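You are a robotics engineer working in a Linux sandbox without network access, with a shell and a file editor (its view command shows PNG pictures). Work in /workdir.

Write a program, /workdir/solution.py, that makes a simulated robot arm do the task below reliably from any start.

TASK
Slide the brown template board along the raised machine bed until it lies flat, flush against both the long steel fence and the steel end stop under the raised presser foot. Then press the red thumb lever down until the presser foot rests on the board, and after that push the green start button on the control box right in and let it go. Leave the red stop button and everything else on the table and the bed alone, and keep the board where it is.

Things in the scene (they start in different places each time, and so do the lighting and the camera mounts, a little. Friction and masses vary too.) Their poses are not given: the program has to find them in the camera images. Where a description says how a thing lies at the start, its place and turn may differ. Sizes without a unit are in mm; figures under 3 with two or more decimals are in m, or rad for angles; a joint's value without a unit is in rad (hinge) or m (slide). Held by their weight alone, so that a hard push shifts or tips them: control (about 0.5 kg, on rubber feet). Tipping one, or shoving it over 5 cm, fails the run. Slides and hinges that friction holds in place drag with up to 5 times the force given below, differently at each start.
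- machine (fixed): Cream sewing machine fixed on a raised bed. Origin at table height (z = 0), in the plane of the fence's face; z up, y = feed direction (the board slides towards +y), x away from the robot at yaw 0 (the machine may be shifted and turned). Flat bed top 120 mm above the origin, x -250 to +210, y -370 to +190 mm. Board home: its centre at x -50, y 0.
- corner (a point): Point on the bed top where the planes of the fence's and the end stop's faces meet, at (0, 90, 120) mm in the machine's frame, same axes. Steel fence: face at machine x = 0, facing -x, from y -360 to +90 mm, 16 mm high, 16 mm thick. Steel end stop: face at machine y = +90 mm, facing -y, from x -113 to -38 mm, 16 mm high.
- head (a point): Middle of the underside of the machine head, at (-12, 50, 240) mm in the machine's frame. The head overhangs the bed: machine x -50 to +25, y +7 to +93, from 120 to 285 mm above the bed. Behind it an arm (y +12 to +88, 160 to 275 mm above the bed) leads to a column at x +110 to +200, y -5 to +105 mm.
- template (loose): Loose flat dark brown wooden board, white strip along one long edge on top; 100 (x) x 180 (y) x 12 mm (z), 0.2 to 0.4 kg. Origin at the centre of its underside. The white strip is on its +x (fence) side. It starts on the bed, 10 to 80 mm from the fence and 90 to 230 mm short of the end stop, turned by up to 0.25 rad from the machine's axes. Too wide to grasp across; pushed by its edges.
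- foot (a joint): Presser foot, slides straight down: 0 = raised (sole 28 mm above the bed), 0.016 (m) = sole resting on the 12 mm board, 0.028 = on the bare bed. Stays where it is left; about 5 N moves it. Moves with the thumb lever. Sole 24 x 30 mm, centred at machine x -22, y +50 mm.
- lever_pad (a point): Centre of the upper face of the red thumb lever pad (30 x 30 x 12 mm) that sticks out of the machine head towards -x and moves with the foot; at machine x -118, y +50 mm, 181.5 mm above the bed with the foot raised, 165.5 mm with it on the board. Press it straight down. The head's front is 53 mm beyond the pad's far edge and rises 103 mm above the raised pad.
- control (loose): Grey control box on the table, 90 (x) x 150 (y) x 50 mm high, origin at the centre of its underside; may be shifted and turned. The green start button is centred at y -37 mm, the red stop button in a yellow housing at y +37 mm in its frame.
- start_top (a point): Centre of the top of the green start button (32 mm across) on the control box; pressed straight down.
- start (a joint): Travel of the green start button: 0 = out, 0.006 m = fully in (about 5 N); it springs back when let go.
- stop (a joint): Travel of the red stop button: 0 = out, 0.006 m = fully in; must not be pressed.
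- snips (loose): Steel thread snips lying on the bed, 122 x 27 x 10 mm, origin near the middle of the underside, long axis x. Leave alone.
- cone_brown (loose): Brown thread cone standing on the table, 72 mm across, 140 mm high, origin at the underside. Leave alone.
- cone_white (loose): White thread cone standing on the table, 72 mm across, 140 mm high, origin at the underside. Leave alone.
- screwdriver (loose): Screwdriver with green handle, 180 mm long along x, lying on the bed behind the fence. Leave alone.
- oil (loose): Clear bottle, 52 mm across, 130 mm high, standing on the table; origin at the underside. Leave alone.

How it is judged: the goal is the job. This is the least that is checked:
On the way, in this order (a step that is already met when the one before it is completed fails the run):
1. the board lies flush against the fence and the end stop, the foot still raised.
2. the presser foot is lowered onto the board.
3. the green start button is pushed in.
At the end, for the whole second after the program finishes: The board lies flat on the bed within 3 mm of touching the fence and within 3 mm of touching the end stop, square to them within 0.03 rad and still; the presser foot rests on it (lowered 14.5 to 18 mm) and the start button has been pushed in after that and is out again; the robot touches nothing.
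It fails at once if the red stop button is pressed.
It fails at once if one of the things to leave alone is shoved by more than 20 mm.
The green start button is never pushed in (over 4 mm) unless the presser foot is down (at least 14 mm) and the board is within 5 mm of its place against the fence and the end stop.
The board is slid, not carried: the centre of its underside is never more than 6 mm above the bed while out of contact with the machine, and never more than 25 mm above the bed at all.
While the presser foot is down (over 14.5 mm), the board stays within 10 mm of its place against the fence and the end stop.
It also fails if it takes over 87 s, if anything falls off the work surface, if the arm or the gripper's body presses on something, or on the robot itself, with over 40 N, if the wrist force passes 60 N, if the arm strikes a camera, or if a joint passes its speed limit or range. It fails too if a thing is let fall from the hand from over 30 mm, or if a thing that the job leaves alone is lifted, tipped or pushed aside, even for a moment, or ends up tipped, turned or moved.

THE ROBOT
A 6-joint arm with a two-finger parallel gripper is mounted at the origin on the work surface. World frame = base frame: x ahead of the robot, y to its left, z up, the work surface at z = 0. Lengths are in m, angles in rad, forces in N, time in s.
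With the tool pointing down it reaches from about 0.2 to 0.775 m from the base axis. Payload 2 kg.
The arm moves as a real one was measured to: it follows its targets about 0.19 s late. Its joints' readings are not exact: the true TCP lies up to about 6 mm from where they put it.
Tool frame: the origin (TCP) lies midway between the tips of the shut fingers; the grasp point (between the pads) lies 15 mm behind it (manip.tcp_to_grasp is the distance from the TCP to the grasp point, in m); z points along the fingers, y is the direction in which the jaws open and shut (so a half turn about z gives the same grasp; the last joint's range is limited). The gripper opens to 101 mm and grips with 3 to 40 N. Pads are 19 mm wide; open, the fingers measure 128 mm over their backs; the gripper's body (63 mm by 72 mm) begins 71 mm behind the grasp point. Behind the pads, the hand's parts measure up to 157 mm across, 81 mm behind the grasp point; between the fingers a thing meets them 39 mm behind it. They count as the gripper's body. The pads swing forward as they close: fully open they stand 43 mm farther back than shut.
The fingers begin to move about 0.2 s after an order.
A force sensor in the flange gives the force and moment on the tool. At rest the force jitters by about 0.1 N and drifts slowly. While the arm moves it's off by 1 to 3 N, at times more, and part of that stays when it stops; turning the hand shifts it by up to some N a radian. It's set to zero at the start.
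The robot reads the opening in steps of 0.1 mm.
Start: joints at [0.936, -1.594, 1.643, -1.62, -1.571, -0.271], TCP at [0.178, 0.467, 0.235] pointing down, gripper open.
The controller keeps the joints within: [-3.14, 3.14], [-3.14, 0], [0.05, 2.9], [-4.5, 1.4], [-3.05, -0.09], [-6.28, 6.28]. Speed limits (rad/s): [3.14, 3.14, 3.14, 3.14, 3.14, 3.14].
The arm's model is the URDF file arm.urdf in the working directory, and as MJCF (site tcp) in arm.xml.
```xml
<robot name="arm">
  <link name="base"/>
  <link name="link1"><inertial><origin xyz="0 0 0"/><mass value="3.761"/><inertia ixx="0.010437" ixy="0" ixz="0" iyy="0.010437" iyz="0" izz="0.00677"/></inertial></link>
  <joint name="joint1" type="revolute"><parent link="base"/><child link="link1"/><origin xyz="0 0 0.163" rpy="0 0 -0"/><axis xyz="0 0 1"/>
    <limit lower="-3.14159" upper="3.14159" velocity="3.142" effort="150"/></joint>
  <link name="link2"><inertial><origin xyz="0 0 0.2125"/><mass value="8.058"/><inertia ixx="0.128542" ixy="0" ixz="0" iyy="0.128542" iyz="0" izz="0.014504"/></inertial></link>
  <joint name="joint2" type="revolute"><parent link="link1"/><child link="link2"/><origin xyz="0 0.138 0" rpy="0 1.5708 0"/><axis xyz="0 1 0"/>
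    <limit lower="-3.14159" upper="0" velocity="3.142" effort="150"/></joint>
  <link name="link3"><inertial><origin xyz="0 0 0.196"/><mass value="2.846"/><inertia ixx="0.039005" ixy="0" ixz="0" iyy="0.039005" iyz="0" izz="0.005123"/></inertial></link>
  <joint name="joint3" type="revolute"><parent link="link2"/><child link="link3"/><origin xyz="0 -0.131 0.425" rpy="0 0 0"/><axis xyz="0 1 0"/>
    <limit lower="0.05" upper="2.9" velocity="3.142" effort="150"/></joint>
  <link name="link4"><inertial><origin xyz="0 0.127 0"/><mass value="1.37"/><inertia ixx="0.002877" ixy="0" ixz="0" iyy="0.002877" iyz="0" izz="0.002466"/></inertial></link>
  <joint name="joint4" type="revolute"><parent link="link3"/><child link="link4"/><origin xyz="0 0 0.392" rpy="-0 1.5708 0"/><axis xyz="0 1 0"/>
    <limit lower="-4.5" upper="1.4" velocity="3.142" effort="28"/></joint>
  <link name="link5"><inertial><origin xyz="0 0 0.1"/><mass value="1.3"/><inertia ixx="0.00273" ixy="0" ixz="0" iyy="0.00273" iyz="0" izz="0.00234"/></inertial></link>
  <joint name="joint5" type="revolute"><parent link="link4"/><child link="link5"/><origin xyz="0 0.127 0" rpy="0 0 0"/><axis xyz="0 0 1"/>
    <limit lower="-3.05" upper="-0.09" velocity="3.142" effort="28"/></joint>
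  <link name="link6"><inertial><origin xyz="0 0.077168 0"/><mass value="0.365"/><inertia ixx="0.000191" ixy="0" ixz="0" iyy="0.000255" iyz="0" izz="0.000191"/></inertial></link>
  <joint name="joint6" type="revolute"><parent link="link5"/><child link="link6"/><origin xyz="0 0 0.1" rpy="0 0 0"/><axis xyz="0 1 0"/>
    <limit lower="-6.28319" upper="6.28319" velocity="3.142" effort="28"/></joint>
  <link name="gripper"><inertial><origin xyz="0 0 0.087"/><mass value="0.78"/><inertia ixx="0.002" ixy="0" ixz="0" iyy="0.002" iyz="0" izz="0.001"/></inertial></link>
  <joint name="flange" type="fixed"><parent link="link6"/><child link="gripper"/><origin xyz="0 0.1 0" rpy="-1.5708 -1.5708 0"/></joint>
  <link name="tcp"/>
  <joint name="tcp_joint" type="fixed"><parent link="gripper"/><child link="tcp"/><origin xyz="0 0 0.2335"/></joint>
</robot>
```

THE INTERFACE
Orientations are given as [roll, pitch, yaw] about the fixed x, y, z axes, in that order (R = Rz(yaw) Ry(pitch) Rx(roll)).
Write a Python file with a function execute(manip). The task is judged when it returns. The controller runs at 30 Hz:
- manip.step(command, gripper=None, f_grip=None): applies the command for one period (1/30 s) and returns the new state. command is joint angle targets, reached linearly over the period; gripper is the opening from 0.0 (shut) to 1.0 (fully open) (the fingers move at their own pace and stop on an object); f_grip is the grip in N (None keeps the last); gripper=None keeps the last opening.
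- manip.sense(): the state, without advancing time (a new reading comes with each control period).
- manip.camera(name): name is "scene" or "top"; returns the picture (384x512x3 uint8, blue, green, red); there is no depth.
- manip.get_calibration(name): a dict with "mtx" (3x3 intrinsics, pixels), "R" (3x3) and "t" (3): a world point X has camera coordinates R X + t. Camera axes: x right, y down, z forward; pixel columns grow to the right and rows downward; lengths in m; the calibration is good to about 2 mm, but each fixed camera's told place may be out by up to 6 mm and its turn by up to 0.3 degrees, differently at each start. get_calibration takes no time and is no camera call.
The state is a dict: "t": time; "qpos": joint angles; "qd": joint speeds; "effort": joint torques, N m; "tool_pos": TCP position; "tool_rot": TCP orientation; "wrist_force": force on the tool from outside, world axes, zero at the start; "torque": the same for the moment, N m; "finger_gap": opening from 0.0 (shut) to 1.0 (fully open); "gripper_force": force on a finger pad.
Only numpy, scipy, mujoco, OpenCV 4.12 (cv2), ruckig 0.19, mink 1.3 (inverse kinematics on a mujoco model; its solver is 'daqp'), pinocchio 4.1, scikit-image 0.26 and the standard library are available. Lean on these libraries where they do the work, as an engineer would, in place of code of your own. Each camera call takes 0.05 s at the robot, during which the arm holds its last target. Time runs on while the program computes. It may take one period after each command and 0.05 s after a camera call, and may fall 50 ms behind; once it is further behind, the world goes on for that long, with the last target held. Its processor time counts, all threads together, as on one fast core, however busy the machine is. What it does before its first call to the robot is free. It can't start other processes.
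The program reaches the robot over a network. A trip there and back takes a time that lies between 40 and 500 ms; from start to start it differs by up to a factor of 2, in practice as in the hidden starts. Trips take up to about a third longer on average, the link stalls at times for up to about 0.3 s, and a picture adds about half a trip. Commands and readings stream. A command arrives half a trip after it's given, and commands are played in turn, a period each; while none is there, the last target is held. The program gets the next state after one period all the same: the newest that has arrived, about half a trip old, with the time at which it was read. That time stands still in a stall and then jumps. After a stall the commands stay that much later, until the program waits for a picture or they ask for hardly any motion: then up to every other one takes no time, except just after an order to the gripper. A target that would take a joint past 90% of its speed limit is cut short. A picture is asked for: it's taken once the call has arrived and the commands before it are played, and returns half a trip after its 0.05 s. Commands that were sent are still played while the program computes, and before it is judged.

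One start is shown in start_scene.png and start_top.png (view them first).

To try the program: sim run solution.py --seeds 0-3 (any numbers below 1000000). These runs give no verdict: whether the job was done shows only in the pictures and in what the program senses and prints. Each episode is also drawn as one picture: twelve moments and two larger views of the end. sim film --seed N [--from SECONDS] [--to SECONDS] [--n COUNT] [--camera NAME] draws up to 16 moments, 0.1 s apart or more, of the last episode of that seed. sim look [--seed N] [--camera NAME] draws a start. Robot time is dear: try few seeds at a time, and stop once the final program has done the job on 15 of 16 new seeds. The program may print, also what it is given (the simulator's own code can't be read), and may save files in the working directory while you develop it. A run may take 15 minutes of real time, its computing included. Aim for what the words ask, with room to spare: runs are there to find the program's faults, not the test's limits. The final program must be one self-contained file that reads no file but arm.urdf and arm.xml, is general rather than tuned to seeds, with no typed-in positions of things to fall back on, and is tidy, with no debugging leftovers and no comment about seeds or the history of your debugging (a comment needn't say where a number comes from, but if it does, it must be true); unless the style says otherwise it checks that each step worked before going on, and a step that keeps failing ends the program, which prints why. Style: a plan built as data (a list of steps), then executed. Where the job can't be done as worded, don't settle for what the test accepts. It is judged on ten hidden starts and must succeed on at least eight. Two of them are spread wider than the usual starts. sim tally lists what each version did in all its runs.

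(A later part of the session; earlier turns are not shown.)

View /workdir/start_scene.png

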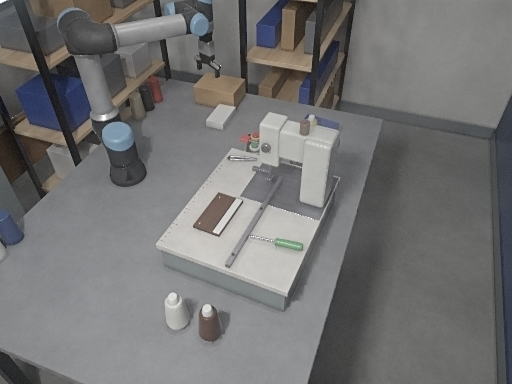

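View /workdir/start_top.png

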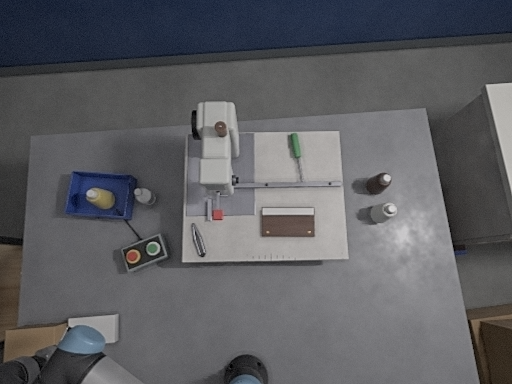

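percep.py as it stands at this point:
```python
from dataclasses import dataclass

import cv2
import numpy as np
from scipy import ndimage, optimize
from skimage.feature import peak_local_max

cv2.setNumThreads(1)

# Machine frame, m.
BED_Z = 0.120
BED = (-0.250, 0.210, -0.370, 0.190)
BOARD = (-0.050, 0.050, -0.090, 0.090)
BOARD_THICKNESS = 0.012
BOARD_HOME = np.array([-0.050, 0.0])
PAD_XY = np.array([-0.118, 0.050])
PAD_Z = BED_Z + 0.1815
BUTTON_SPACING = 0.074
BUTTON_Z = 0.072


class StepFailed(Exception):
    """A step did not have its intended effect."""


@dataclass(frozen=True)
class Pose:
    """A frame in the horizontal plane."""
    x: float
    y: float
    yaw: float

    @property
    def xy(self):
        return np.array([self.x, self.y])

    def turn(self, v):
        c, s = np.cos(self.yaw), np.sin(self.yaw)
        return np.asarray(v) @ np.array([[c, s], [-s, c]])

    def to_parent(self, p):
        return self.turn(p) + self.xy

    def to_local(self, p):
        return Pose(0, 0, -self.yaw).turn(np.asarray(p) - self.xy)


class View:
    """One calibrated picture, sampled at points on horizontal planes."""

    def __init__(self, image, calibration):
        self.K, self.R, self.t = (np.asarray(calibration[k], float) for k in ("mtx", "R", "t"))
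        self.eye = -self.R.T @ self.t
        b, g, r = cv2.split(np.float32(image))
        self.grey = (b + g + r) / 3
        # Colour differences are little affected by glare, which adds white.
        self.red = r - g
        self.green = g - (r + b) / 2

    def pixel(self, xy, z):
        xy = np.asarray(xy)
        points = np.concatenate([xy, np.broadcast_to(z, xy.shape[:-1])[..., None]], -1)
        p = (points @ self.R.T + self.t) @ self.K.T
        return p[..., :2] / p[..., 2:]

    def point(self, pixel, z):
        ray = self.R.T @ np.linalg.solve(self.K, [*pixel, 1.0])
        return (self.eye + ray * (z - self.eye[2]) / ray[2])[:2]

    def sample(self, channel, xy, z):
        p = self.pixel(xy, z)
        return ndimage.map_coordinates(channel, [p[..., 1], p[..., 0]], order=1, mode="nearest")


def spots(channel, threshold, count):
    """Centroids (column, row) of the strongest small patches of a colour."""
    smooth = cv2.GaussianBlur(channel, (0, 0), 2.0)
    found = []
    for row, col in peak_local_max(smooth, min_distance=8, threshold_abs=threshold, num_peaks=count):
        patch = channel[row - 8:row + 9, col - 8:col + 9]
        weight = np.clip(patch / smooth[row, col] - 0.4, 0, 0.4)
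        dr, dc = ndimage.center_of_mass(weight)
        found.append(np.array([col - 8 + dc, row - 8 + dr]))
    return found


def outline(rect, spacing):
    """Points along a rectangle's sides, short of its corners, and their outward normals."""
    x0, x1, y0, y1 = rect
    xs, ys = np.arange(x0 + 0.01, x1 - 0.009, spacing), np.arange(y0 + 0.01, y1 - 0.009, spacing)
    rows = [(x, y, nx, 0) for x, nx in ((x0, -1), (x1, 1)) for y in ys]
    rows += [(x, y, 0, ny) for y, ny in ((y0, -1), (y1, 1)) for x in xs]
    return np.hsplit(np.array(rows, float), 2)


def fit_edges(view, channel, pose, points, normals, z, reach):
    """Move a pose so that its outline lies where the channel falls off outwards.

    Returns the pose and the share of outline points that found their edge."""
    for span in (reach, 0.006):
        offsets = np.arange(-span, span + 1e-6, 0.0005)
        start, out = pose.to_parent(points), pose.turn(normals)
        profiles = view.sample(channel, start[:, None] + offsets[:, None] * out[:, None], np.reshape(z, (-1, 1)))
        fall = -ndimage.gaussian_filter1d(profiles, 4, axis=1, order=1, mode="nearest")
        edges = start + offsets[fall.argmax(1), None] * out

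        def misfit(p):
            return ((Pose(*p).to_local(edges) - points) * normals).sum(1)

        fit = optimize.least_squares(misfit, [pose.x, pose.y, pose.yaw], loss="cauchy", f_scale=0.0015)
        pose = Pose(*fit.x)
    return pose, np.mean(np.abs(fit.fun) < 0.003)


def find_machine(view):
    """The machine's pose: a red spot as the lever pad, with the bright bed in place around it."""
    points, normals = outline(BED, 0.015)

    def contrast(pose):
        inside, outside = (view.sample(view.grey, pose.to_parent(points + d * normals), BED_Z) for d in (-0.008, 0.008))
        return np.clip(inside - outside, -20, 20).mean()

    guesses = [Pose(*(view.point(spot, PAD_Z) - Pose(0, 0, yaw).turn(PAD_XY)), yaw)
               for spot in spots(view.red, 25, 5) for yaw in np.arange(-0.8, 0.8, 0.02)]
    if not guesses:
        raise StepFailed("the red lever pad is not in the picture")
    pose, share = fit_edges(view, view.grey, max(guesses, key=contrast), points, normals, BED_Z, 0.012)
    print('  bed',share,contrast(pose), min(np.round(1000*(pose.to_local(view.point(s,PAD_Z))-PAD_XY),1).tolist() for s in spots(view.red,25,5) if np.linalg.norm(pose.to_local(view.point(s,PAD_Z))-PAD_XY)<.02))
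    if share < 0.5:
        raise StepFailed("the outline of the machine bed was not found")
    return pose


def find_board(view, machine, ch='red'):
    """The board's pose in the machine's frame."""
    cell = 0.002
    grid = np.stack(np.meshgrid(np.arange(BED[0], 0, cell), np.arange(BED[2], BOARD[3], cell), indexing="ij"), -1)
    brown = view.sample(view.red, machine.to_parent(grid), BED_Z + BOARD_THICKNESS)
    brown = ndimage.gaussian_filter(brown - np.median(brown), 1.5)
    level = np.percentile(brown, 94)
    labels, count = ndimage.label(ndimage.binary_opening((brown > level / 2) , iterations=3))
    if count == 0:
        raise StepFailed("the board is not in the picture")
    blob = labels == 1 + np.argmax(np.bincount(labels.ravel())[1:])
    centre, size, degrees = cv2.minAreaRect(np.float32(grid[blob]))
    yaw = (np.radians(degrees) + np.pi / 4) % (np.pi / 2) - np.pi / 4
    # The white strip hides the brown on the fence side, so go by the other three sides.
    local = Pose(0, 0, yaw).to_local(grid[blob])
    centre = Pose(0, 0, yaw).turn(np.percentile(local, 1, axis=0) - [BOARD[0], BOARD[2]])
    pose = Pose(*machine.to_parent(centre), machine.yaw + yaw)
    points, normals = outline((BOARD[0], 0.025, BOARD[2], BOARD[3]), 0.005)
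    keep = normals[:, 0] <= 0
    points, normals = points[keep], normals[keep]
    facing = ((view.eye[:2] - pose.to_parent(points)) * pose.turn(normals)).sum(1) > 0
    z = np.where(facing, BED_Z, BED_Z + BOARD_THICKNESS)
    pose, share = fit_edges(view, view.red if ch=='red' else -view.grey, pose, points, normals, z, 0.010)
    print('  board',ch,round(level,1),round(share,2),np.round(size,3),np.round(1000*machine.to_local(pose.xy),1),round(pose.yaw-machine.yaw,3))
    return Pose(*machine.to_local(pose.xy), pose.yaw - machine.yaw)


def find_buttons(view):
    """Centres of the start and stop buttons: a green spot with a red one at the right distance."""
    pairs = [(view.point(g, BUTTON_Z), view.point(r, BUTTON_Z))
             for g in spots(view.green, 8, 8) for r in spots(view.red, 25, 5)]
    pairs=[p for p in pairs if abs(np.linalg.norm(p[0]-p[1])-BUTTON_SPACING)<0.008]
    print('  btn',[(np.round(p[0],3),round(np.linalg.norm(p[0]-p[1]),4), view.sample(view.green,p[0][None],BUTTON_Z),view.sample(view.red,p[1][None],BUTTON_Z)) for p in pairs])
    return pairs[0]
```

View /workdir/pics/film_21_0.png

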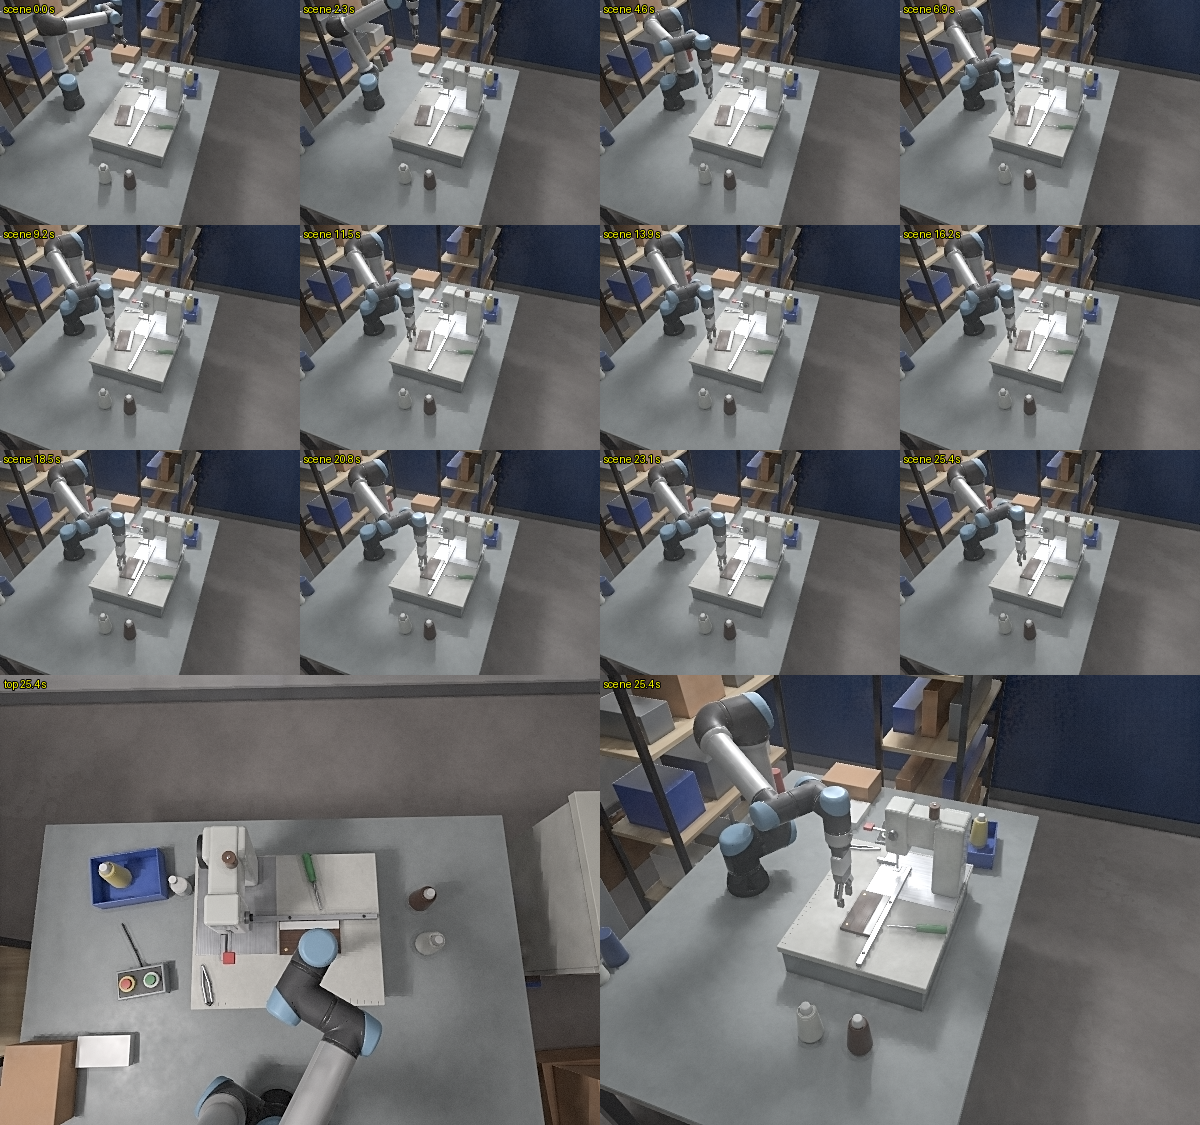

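```bash
cd /workdir; cat > solution.py <<'E'
"""Slide the template board home, lower the presser foot onto it and start the machine.

The top camera finds the machine, the board and the buttons. Every push and press ends on
felt contact, and the contacts with the bed, the fence and the end stop also give the offset
between the camera's picture of the scene and the arm's readings. PLAN lists the steps.
Units are m, rad, N and s.
"""
from dataclasses import dataclass
from typing import Callable, Optional

import cv2
import mink
import mujoco
import numpy as np
import ruckig
from scipy import ndimage, optimize
from skimage.feature import peak_local_max

X, Y = 0, 1
DOWN = np.array([0.0, 0.0, -1.0])

# Dimensions of the things; places are in the machine's frame.
BED = (-0.250, 0.210, -0.370, 0.190)  # x from, x to, y from, y to
BED_Z = 0.120
BOARD_HALF = np.array([0.050, 0.090])
BOARD_THICKNESS = 0.012
BOARD_HOME = np.array([-0.050, 0.0])
STRIP_FROM_X = 0.025  # where the white strip begins, in the board's frame
PAD_XY = np.array([-0.118, 0.050])
PAD_Z = BED_Z + 0.1815
FOOT_TRAVEL = 0.016
BUTTON_SPACING = 0.074
BUTTON_Z = 0.072
BUTTON_TRAVEL = 0.006

# The hand. The board is pushed with two spread fingers, which keeps it square.
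SHUT, SPREAD = 0.0, 0.45
SPREAD_HALF_SPAN = 0.036
SPREAD_TIP_RISE = 0.0064  # the spread fingertips end this far above the TCP
FINGER_HALF_WIDTH = 0.0095
GRIP_FORCE = 40.0

# Routes.
TRAVEL_Z = 0.345  # above the lever
PARK_XY = np.array([0.27, 0.24])  # world frame; the arm hides nothing from the top camera here
HOVER = 0.026  # fingertips above the bed, clear of the board and the fence
SKIM = 0.004  # fingertips above the bed while pushing
GATE_X = -0.205  # the hand can rise from the bed here without meeting the lever
PUSH_LANE_X = -0.054  # the hand's line while pushing along the fence
PUSH_MAX_Y = -0.040  # keeps the hand clear of the lever while pushing towards the fence

# How far a thing may be from where it is expected.
SEEN_DOUBT = 0.018
FELT_DOUBT = 0.006
HEIGHT_DOUBT = 0.008

MAX_ATTEMPTS = 3


class StepFailed(Exception):
    """A step did not have its intended effect."""


def require(condition, complaint):
    if not condition:
        raise StepFailed(complaint)


@dataclass(frozen=True)
class Pose:
    """A frame in the horizontal plane."""
    x: float
    y: float
    yaw: float

    @property
    def xy(self):
        return np.array([self.x, self.y])

    def to_parent(self, points):
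        return turn(points, self.yaw) + self.xy

    def to_local(self, points):
        return turn(np.asarray(points) - self.xy, -self.yaw)


def turn(vectors, yaw):
    c, s = np.cos(yaw), np.sin(yaw)
    return np.asarray(vectors) @ np.array([[c, s], [-s, c]])


# ---------------------------------------------------------------- vision

class View:
    """A calibrated picture that can be sampled at points on horizontal planes."""

    def __init__(self, image, calibration):
        self.K, self.R, self.t = (np.asarray(calibration[k], float) for k in ("mtx", "R", "t"))
        self.eye = -self.R.T @ self.t
        b, g, r = cv2.split(np.float32(image))
        self.grey = (b + g + r) / 3
        # Colour differences stand up to glare, which adds white.
        self.red = r - g
        self.green = g - (r + b) / 2

    def pixel(self, xy, z):
        xy = np.asarray(xy)
        points = np.concatenate([xy, np.broadcast_to(z, xy.shape[:-1])[..., None]], -1)
        p = (points @ self.R.T + self.t) @ self.K.T
        return p[..., :2] / p[..., 2:]

    def point(self, pixel, z):
        ray = self.R.T @ np.linalg.solve(self.K, [*pixel, 1.0])
        return (self.eye + ray * (z - self.eye[2]) / ray[2])[:2]

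    def sample(self, channel, xy, z):
        p = self.pixel(xy, z)
        return ndimage.map_coordinates(channel, [p[..., 1], p[..., 0]], order=1, mode="nearest")


def spots(channel, threshold, count, radius=8):
    """Pixel centroids of the strongest small patches of a colour, strongest first."""
    smooth = cv2.GaussianBlur(channel, (0, 0), 2.0)
    found = []
    for row, col in peak_local_max(smooth, radius, threshold_abs=threshold, num_peaks=count):
        patch = channel[row - radius:row + radius + 1, col - radius:col + radius + 1]
        dr, dc = ndimage.center_of_mass(np.clip(patch / smooth[row, col] - 0.4, 0, 0.4))
        found.append(np.array([col + dc, row + dr]) - radius)
    return found


def outline(rect, spacing):
    """Points along a rectangle's sides, short of its corners, and their outward normals."""
    x0, x1, y0, y1 = rect
    xs, ys = np.arange(x0 + 0.01, x1 - 0.009, spacing), np.arange(y0 + 0.01, y1 - 0.009, spacing)
    rows = [(x, y, nx, 0) for x, nx in ((x0, -1), (x1, 1)) for y in ys]
    rows += [(x, y, 0, ny) for y, ny in ((y0, -1), (y1, 1)) for x in xs]
    return np.hsplit(np.array(rows, float), 2)


def fit_edges(view, channel, pose, points, normals, z):
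    """Move a pose until its outline lies where the channel falls off outwards.

    Returns the pose and the share of the outline that lies on such an edge.
    """
    def misfit(p, edges):
        return ((Pose(*p).to_local(edges) - points) * normals).sum(1)

    for span in (0.012, 0.006):
        offsets = np.arange(-span, span + 1e-6, 0.0005)
        lines = pose.to_parent(points[:, None] + offsets[:, None] * normals[:, None])
        profiles = view.sample(channel, lines, np.reshape(z, (-1, 1)))
        slopes = ndimage.gaussian_filter1d(profiles, 4, axis=1, order=1, mode="nearest")
        edges = lines[np.arange(len(lines)), slopes.argmin(1)]
        fit = optimize.least_squares(misfit, [pose.x, pose.y, pose.yaw], args=(edges,),
                                     loss="cauchy", f_scale=0.0015)
        pose = Pose(*fit.x)
    return pose, np.mean(np.abs(fit.fun) < 0.003)


def find_machine(view):
    """The machine's pose: a red spot is the lever pad if the bright bed lies around it."""
    points, normals = outline(BED, 0.015)

    def contrast(pose):
        inside, outside = (view.sample(view.grey, pose.to_parent(points + d * normals), BED_Z)
                           for d in (-0.008, 0.008))
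        return np.clip(inside - outside, -20, 20).mean()

    guesses = [Pose(*(view.point(spot, PAD_Z) - turn(PAD_XY, yaw)), yaw)
               for spot in spots(view.red, 25, 6) for yaw in np.arange(-0.8, 0.8, 0.02)]
    require(guesses, "the red lever pad is not in the picture")
    pose, share = fit_edges(view, view.grey, max(guesses, key=contrast), points, normals, BED_Z)
    require(share > 0.65, "the outline of the machine bed was not found")
    return pose


def find_board(view, machine):
    """The board's pose in the machine's frame, from the three edges of its brown part."""
    top = BED_Z + BOARD_THICKNESS
    pad = view.point(view.pixel(machine.to_parent(PAD_XY), PAD_Z), top)

    def beside_pad(xy):
        return np.linalg.norm(xy - pad, axis=-1) > 0.032

    grid = machine.to_parent(np.moveaxis(np.mgrid[BED[0]:0:0.002, BED[2]:BOARD_HALF[Y]:0.002], 0, -1))
    brown = view.sample(view.red, grid, top)
    brown = ndimage.gaussian_filter((brown - np.median(brown)) * beside_pad(grid), 1.5)
    labels, count = ndimage.label(ndimage.binary_opening(brown > np.percentile(brown, 94) / 2, iterations=3))
    require(count > 0, "the board is not in the picture")
    blob = grid[labels == 1 + np.argmax(np.bincount(labels.ravel())[1:])]
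    yaw = np.radians(cv2.minAreaRect(np.float32(blob))[2])
    yaw = machine.yaw + (yaw - machine.yaw + np.pi / 4) % (np.pi / 2) - np.pi / 4
    guess = Pose(*turn(np.percentile(turn(blob, -yaw), 1, axis=0) + BOARD_HALF, yaw), yaw)

    points, normals = outline((-BOARD_HALF[X], STRIP_FROM_X, -BOARD_HALF[Y], BOARD_HALF[Y]), 0.005)
    usable = (normals[:, X] <= 0) & beside_pad(guess.to_parent(points))
    points, normals = points[usable], normals[usable]
    side_seen = ((guess.to_local(view.eye[:2]) - points) * normals).sum(1) > 0
    pose, share = fit_edges(view, view.red, guess, points, normals, np.where(side_seen, BED_Z, top))
    require(share > 0.6, "the outline of the board was not found")
    return Pose(*machine.to_local(pose.xy), pose.yaw - machine.yaw)


def find_start_button(view, machine):
    """The start button's pose, with y towards the stop button: green beside red, off the bed."""
    reds = [view.point(spot, BUTTON_Z) for spot in spots(view.red, 25, 6)]
    for spot in spots(view.green, 8, 10):
        green = view.point(spot, BUTTON_Z)
        x, y = machine.to_local(view.point(spot, BED_Z))
        if BED[0] < x < BED[1] and BED[2] < y < BED[3]:
            continue
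        for dx, dy in (red - green for red in reds):
            if abs(np.hypot(dx, dy) - BUTTON_SPACING) < 0.008:
                return Pose(*green, np.arctan2(-dx, dy))
    raise StepFailed("the control box's buttons were not found")


# ---------------------------------------------------------------- motion

class Arm:
    """Straight-line motion with the tool pointing down. A target is (x, y, z, yaw)."""

    PERIOD = 1 / 30
    LAG = 0.30  # from giving a target to reading that the arm is there
    COLLISION_FORCE = 20.0

    def __init__(self, manip):
        self.configuration = mink.Configuration(mujoco.MjModel.from_xml_path("arm.xml"))
        self.tcp_task = mink.FrameTask("tcp", "site", position_cost=1.0, orientation_cost=1.0)
        self.manip = manip
        self.state = manip.sense()
        self.configuration.update(self.state["qpos"])
        self.target = np.append(self.position, self.state["tool_rot"][2])
        self.opening = None
        self.force_zero = np.zeros(3)

    @property
    def position(self):
        return np.asarray(self.state["tool_pos"])

    @property
    def force(self):
        return self.state["wrist_force"] - self.force_zero

    def send(self, target):
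        self.target = np.array(target, float)
        rotation = mink.SO3.from_rpy_radians(np.pi, 0.0, self.target[3])
        self.tcp_task.set_target(mink.SE3.from_rotation_and_translation(rotation, self.target[:3]))
        for _ in range(2):
            velocity = mink.solve_ik(self.configuration, [self.tcp_task], self.PERIOD, "daqp", 1e-6)
            self.configuration.integrate_inplace(velocity, self.PERIOD)
        self.state = self.manip.step(self.configuration.q.copy(), self.opening, GRIP_FORCE)

    def relax(self):
        """Stop pressing: take the place where the arm is as its target."""
        self.send([*self.position, self.target[3]])

    def settle(self):
        """Wait until the arm and the fingers have arrived."""
        for _ in range(round(3.0 / self.PERIOD)):
            self.send(self.target)
            fingers_there = self.opening is None or abs(self.state["finger_gap"] - self.opening) < 0.02
            if fingers_there and np.linalg.norm(self.position - self.target[:3]) < 0.0006:
                return
        raise StepFailed("the arm or the fingers did not reach their target")

    def tare(self):
        """Come to rest and take the wrist force there as zero."""
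        self.settle()
        readings = []
        for _ in range(4):
            self.send(self.target)
            readings.append(self.state["wrist_force"])
        self.force_zero = np.mean(readings, axis=0)

    def move(self, goal, speed=0.4, guarded=True):
        """Move in a straight line; if guarded, give up on meeting an obstacle."""
        request = ruckig.InputParameter(4)
        request.current_position, request.target_position = list(self.target), list(goal)
        request.max_velocity = [speed] * 3 + [1.8]
        request.max_acceleration = [1.2] * 3 + [6.0]
        request.max_jerk = [8.0] * 3 + [40.0]
        request.synchronization = ruckig.Synchronization.Phase
        path = ruckig.Trajectory(4)
        ruckig.Ruckig(4).calculate(request, path)
        before = self.force
        for t in np.arange(self.PERIOD, path.duration + self.PERIOD, self.PERIOD):
            self.send(path.at_time(min(t, path.duration))[0])
            if guarded and np.linalg.norm(self.force - before) > self.COLLISION_FORCE:
                self.relax()
                raise StepFailed("the hand met an obstacle")

    def shift(self, displacement):
        """Move away from a contact."""
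        self.move(self.target + [*displacement, 0.0], guarded=False)

    def move_to_height(self, z, **options):
        self.move([*self.target[:2], z, self.target[3]], **options)

    def creep(self, direction, distance, speed, stop_force):
        """Advance until the resistance reaches stop_force (True) or the distance is covered (False).

        The target only gets a little ahead of the last position read, and waits while the
        readings stall, so that a late reading cannot drive the hand hard into a contact.
        """
        origin, first = self.position, self.target
        slack = speed * self.LAG + stop_force / 8000.0
        advance, read_at = 0.0, None
        deadline = self.state["t"] + 3.0 + 2 * distance / speed
        while self.state["t"] < deadline:
            covered = (self.position - origin) @ direction
            if -self.force @ direction >= stop_force:
                return True
            if covered >= distance:
                return False
            if self.state["t"] != read_at and (self.target[:3] - self.position) @ direction < slack:
                advance += speed * self.PERIOD
            read_at = self.state["t"]
            self.send(first + [*(advance * direction), 0.0])
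        self.relax()
        raise StepFailed("the arm stopped advancing")


# ---------------------------------------------------------------- the job

class Job:
    """The arm and what is known about the scene."""

    def __init__(self, manip):
        self.manip = manip
        self.arm = Arm(manip)
        self.machine = self.board = self.button = None
        self.offset = np.zeros(2)  # arm reading minus camera position, along the machine's axes
        self.doubt = np.full(2, SEEN_DOUBT)
        self.height_offset = 0.0  # arm reading minus true height
        self.pad_raised_z = None

    def target(self, xy, tip_z, yaw=0.0):
        """The arm target that puts the fingertips at a place in the machine's frame."""
        rise = SPREAD_TIP_RISE if self.arm.opening == SPREAD else 0.0
        return np.array([*self.machine.to_parent(xy + self.offset),
                         tip_z - rise + self.height_offset, self.machine.yaw + yaw])

    def hand_xy(self):
        return self.machine.to_local(self.arm.position[:2]) - self.offset

    def aimed_xy(self):
        return self.machine.to_local(self.arm.target[:2]) - self.offset

    def over_bed(self):
        """Whether the hand is down on the bed, below the lever."""
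        return (self.machine is not None and self.arm.target[2] < BED_Z + 2 * HOVER
                and BED[0] - 0.05 < self.aimed_xy()[X] and self.aimed_xy()[Y] < BED[3])

    def rise(self):
        """Bring the hand up to travel height, going round the lever."""
        arm = self.arm
        if self.over_bed():
            x, y = self.aimed_xy()
            hover = self.target([min(x, GATE_X), y], BED_Z + HOVER)
            arm.move_to_height(hover[2], guarded=False)
            arm.move(hover)
        arm.move_to_height(TRAVEL_Z, guarded=False)

    def travel(self, goal):
        """Go to a target from above."""
        self.rise()
        self.arm.move([*goal[:2], TRAVEL_Z, goal[3]])
        self.arm.move(goal, speed=0.3)

    def hover(self, xy, yaw, first_axis):
        """Go to a place just above the bed, along one of the machine's axes and then the other."""
        if not self.over_bed():
            self.travel(self.target([min(xy[X], GATE_X), xy[Y]], BED_Z + HOVER, yaw))
        corner = self.aimed_xy()
        self.arm.move_to_height(self.target(corner, BED_Z + HOVER)[2], guarded=False)
        corner[first_axis] = xy[first_axis]
        for waypoint in (corner, xy):
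            self.arm.move(self.target(waypoint, BED_Z + HOVER, yaw))

    def park(self):
        self.rise()
        self.arm.move([*PARK_XY, TRAVEL_Z, self.arm.target[3]])
        self.arm.settle()

    def look(self):
        frames = [self.manip.camera("top") for _ in range(2)]
        return View(np.mean(frames, axis=0), self.manip.get_calibration("top"))

    def push_start(self, axis):
        """Where the fingers start from to push the board along one of the machine's axes."""
        start = self.board.to_parent(-BOARD_HALF * np.eye(2)[axis])
        start[axis] -= (FINGER_HALF_WIDTH + SPREAD_HALF_SPAN * abs(np.sin(self.board.yaw))
                        + self.doubt[axis] + 0.006)
        if axis == X:
            start[Y] = min(start[Y], PUSH_MAX_Y)
        else:
            start[X] = PUSH_LANE_X
        return start


def survey(job):
    view = job.look()
    job.machine = find_machine(view)
    job.button = find_start_button(view, job.machine)
    return (f"machine at ({job.machine.x:.3f}, {job.machine.y:.3f}) turned {job.machine.yaw:.3f}, "
            f"start button at ({job.button.x:.3f}, {job.button.y:.3f})")


def locate_board(job):
    job.board = find_board(job.look(), job.machine)
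    job.offset[:], job.doubt[:] = 0.0, SEEN_DOUBT
    return f"at ({job.board.x:.3f}, {job.board.y:.3f}) on the machine, turned {job.board.yaw:.3f}"


def feel_bed(job):
    """Touch the bed beside the board, to learn its height in the arm's readings."""
    arm = job.arm
    arm.opening = SPREAD
    spot = job.push_start(X)
    spot[X] = max(spot[X], BED[0] + FINGER_HALF_WIDTH)
    job.hover(spot, 0.0, X)
    arm.move(job.target(spot, BED_Z + HEIGHT_DOUBT), speed=0.1)
    arm.tare()
    require(arm.creep(DOWN, 2 * HEIGHT_DOUBT, speed=0.004, stop_force=4.0), "the bed was not felt")
    job.height_offset = arm.position[2] + SPREAD_TIP_RISE - BED_Z
    arm.relax()
    arm.move_to_height(job.target(spot, BED_Z + SKIM)[2], guarded=False)
    return f"the arm reads {1000 * job.height_offset:+.1f} mm high"


def push_board(job, axis):
    """Push the board along x to the fence or along y to the end stop, until it is stopped."""
    arm, yaw, doubt = job.arm, axis * np.pi / 2, job.doubt[axis]
    direction = np.append(turn(np.eye(2)[axis], job.machine.yaw), 0.0)
    start = job.push_start(axis)
    if np.linalg.norm(job.aimed_xy() - start) > 0.001:
        job.hover(start, yaw, axis)
    arm.move(job.target(start, BED_Z + SKIM, yaw), speed=0.05)
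    arm.tare()

    expected = BOARD_HOME[axis] - BOARD_HALF[axis] - FINGER_HALF_WIDTH
    nearly = start.copy()
    nearly[axis] = max(start[axis], expected - doubt)
    arm.move(job.target(nearly, BED_Z + SKIM, yaw), speed=0.06)
    arm.settle()
    stopped = arm.creep(direction, 2 * doubt, speed=0.007, stop_force=9.0)
    miss = job.hand_xy()[axis] - expected
    arm.relax()
    arm.shift(-0.008 * direction)
    require(stopped, "the board was not felt to stop")
    require(abs(miss) < doubt, f"the board stopped {1000 * miss:+.0f} mm from its place")

    job.offset[axis] += miss
    job.doubt[axis] = FELT_DOUBT
    centre = job.board.to_parent([-BOARD_HALF[X], 0.0]) + [BOARD_HALF[X], 0.0]
    centre[axis] = BOARD_HOME[axis]
    job.board = Pose(*centre, 0.0)
    return f"stopped {1000 * miss:+.1f} mm from where expected"


def check_board(job):
    """Get out of the camera's way and see that the board lies in the corner."""
    job.park()
    board = find_board(job.look(), job.machine)
    gap_x, gap_y = 1000 * (BOARD_HOME - board.xy)
    seen = f"{gap_x:.1f} mm from the fence, {gap_y:.1f} mm from the end stop, turned {board.yaw:.3f}"
    require(max(abs(gap_x), abs(gap_y)) < 3.5 and abs(board.yaw) < 0.04, f"the board is {seen}")
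    return seen


def press_lever(job):
    """Press the pad down against the slide's drag until the foot is stopped by the board."""
    arm = job.arm
    arm.opening = SHUT
    job.travel(job.target(PAD_XY, PAD_Z + FELT_DOUBT))
    arm.tare()
    require(arm.creep(DOWN, 2 * FELT_DOUBT + FOOT_TRAVEL, speed=0.005, stop_force=2.5), "the pad was not felt")
    if job.pad_raised_z is None:
        job.pad_raised_z = arm.position[2]

    def lowered():
        return job.pad_raised_z - arm.position[2]

    stopped = arm.creep(DOWN, FOOT_TRAVEL - 0.003 - lowered(), speed=0.005, stop_force=35.0)
    drag = arm.force[2]
    if not stopped:
        stopped = arm.creep(DOWN, 0.007, speed=0.003, stop_force=drag + 7.0)
    travel = lowered()
    arm.relax()
    arm.shift(-0.02 * DOWN)
    require(stopped and abs(travel - FOOT_TRAVEL) < 0.002,
            f"the foot did not come to rest on the board: it went down {1000 * travel:.1f} mm")
    return f"stopped after {1000 * travel:.1f} mm, dragging with {drag:.0f} N"


def press_start(job):
    """Push the start button to its hard stop and let it go."""
    arm = job.arm
    # The jaws lie across the box, so that the hand is narrow towards the stop button.
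    yaw = (job.button.yaw - job.machine.yaw) % np.pi + np.pi / 2
    yaw = yaw - np.pi if yaw > np.pi else yaw
    above = job.target(job.machine.to_local(job.button.xy), BUTTON_Z + HEIGHT_DOUBT, yaw)
    job.travel(above)
    arm.tare()
    felt = arm.creep(DOWN, 2 * HEIGHT_DOUBT + BUTTON_TRAVEL, speed=0.004, stop_force=2.0)
    felt_z = arm.position[2]
    stopped = felt and arm.creep(DOWN, BUTTON_TRAVEL + 0.002, speed=0.003, stop_force=11.0)
    stroke = felt_z - arm.position[2]
    depth = BUTTON_Z + job.height_offset - arm.position[2]
    arm.relax()
    arm.move_to_height(above[2] + 0.01, speed=0.05, guarded=False)
    require(stopped, "the button was not felt to bottom out")
    return f"stroke {1000 * stroke:.1f} mm, depth {1000 * depth:.1f} mm"


@dataclass(frozen=True)
class Step:
    """An action that reports what it achieved or raises StepFailed."""
    name: str
    action: Callable
    arguments: tuple = ()
    retry_from: Optional[str] = None  # the step to go back to after a failure; by default this one


PLAN = [
    Step("survey the scene", survey),
    Step("locate the board", locate_board),
    Step("feel the bed", feel_bed, retry_from="locate the board"),
    Step("push the board to the fence", push_board, (X,), retry_from="locate the board"),
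    Step("slide the board to the end stop", push_board, (Y,), retry_from="locate the board"),
    Step("seat the board on the fence", push_board, (X,), retry_from="locate the board"),
    Step("check that the board is home", check_board, retry_from="locate the board"),
    Step("lower the presser foot", press_lever),
    Step("check that the board is still home", check_board),
    Step("press the start button", press_start),
    Step("withdraw and check the board", check_board),
]


def execute(manip):
    job = Job(manip)
    names = [step.name for step in PLAN]
    failures = dict.fromkeys(names, 0)
    index = 0
    while index < len(PLAN):
        step = PLAN[index]
        try:
            outcome = step.action(job, *step.arguments)
        except StepFailed as failure:
            failures[step.name] += 1
            print(f"{job.arm.state['t']:5.1f} s  {step.name} FAILED: {failure}")
            try:
                job.park()
            except StepFailed as blocked:
                print(f"Giving up: could not withdraw, {blocked}.")
                return
            if failures[step.name] == MAX_ATTEMPTS:
                print(f"Giving up: '{step.name}' failed {MAX_ATTEMPTS} times, last because {failure}.")
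                return
            index = names.index(step.retry_from or step.name)
        else:
            print(f"{job.arm.state['t']:5.1f} s  {step.name}: {outcome}")
            index += 1
    print("Done.")
E
cat > devtail.py <<'E'

import pickle, time, sys
_exec = execute
def execute(manip):
    L=[]; imgs=[]; J=[]
    _s=Arm.send
    def send(self,t):
        _s(self,t)
        f=sys._getframe(1); names=[]
        while f and f.f_code.co_name!='execute': names.append(f.f_code.co_name); f=f.f_back
        L.append((names[-1]+'.'+names[0],self.target.copy(),dict(self.state,zero=self.force_zero.copy())))
    Arm.send=send
    _l=Job.look
    def look(self):
        J.append(self); v=_l(self); imgs.append({k:getattr(v,k) for k in ('K','R','t','eye','grey','red','green')}); return v
    Job.look=look
    try: _exec(manip)
    finally:
        m=J[0].machine
        name='/workdir/data/run_%d_%d.pk'%(round(m.x*1000),round(m.y*1000)); print(name)
        pickle.dump((m.x,m.y,m.yaw,L),open(name,'wb'))
        pickle.dump((imgs,manip.camera('top'),manip.camera('scene'),manip.get_calibration('scene')),open(name+'.img','wb'))
E
cat solution.py devtail.py > dev.py; sim run dev.py --seeds 0-1
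```

```text
seed 0: ran (54.77 s, 0.21 s of it while the program computed)
  peaks (forces smoothed over 0.04 s; joint_speed as a share of its limit): {'wrist_N': 25.3, 'joint_speed': 0.64}
  printed:
      0.0 s  survey the scene: machine at (0.574, 0.051) turned -0.004, start button at (0.414, 0.379)
      0.0 s  locate the board: at (-0.110, -0.146) on the machine, turned 0.220
      7.4 s  feel the bed: the arm reads +3.2 mm high
     12.2 s  push the board to the fence: stopped -3.8 mm from where expected
     22.1 s  slide the board to the end stop: stopped -1.5 mm from where expected
     28.2 s  seat the board on the fence: stopped -0.7 mm from where expected
     32.0 s  check that the board is home: -1.3 mm from the fence, -2.9 mm from the end stop, turned -0.000
     39.9 s  lower the presser foot: stopped after 16.1 mm, dragging with 6 N
     41.8 s  check that the board is still home: -1.0 mm from the fence, -1.7 mm from the end stop, turned -0.003
     50.3 s  press the start button: stroke 6.2 mm, depth 5.3 mm
     52.8 s  withdraw and check the board: -1.0 mm from the fence, -1.9 mm from the end stop, turned -0.002
    Done.
    /workdir/data/run_574_51.pk
seed 1: ran (55.78 s, 0.22 s of it while the program computed)
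  peaks (forces smoothed over 0.04 s; joint_speed as a share of its limit): {'wrist_N': 23.55, 'joint_speed': 0.62}
  printed:
      0.0 s  survey the scene: machine at (0.652, -0.019) turned 0.071, start button at (0.468, 0.292)
      0.0 s  locate the board: at (-0.114, -0.169) on the machine, turned -0.038
      7.6 s  feel the bed: the arm reads +3.7 mm high
     14.1 s  push the board to the fence: stopped +8.0 mm from where expected
     23.2 s  slide the board to the end stop: stopped -7.9 mm from where expected
     28.9 s  seat the board on the fence: stopped -0.3 mm from where expected
     32.8 s  check that the board is home: -2.6 mm from the fence, -0.2 mm from the end stop, turned 0.002
     41.1 s  lower the presser foot: stopped after 16.2 mm, dragging with 10 N
     43.2 s  check that the board is still home: -2.8 mm from the fence, -1.1 mm from the end stop, turned -0.008
     51.4 s  press the start button: stroke 5.0 mm, depth 5.8 mm
     53.9 s  withdraw and check the board: -2.7 mm from the fence, -1.2 mm from the end stop, turned -0.006
    Done.
    /workdir/data/run_652_-19.pk
seed 0 drawn, picture: /workdir/pics/film_23_0.png
seed 1 drawn, picture: /workdir/pics/film_23_1.png
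2 run
```

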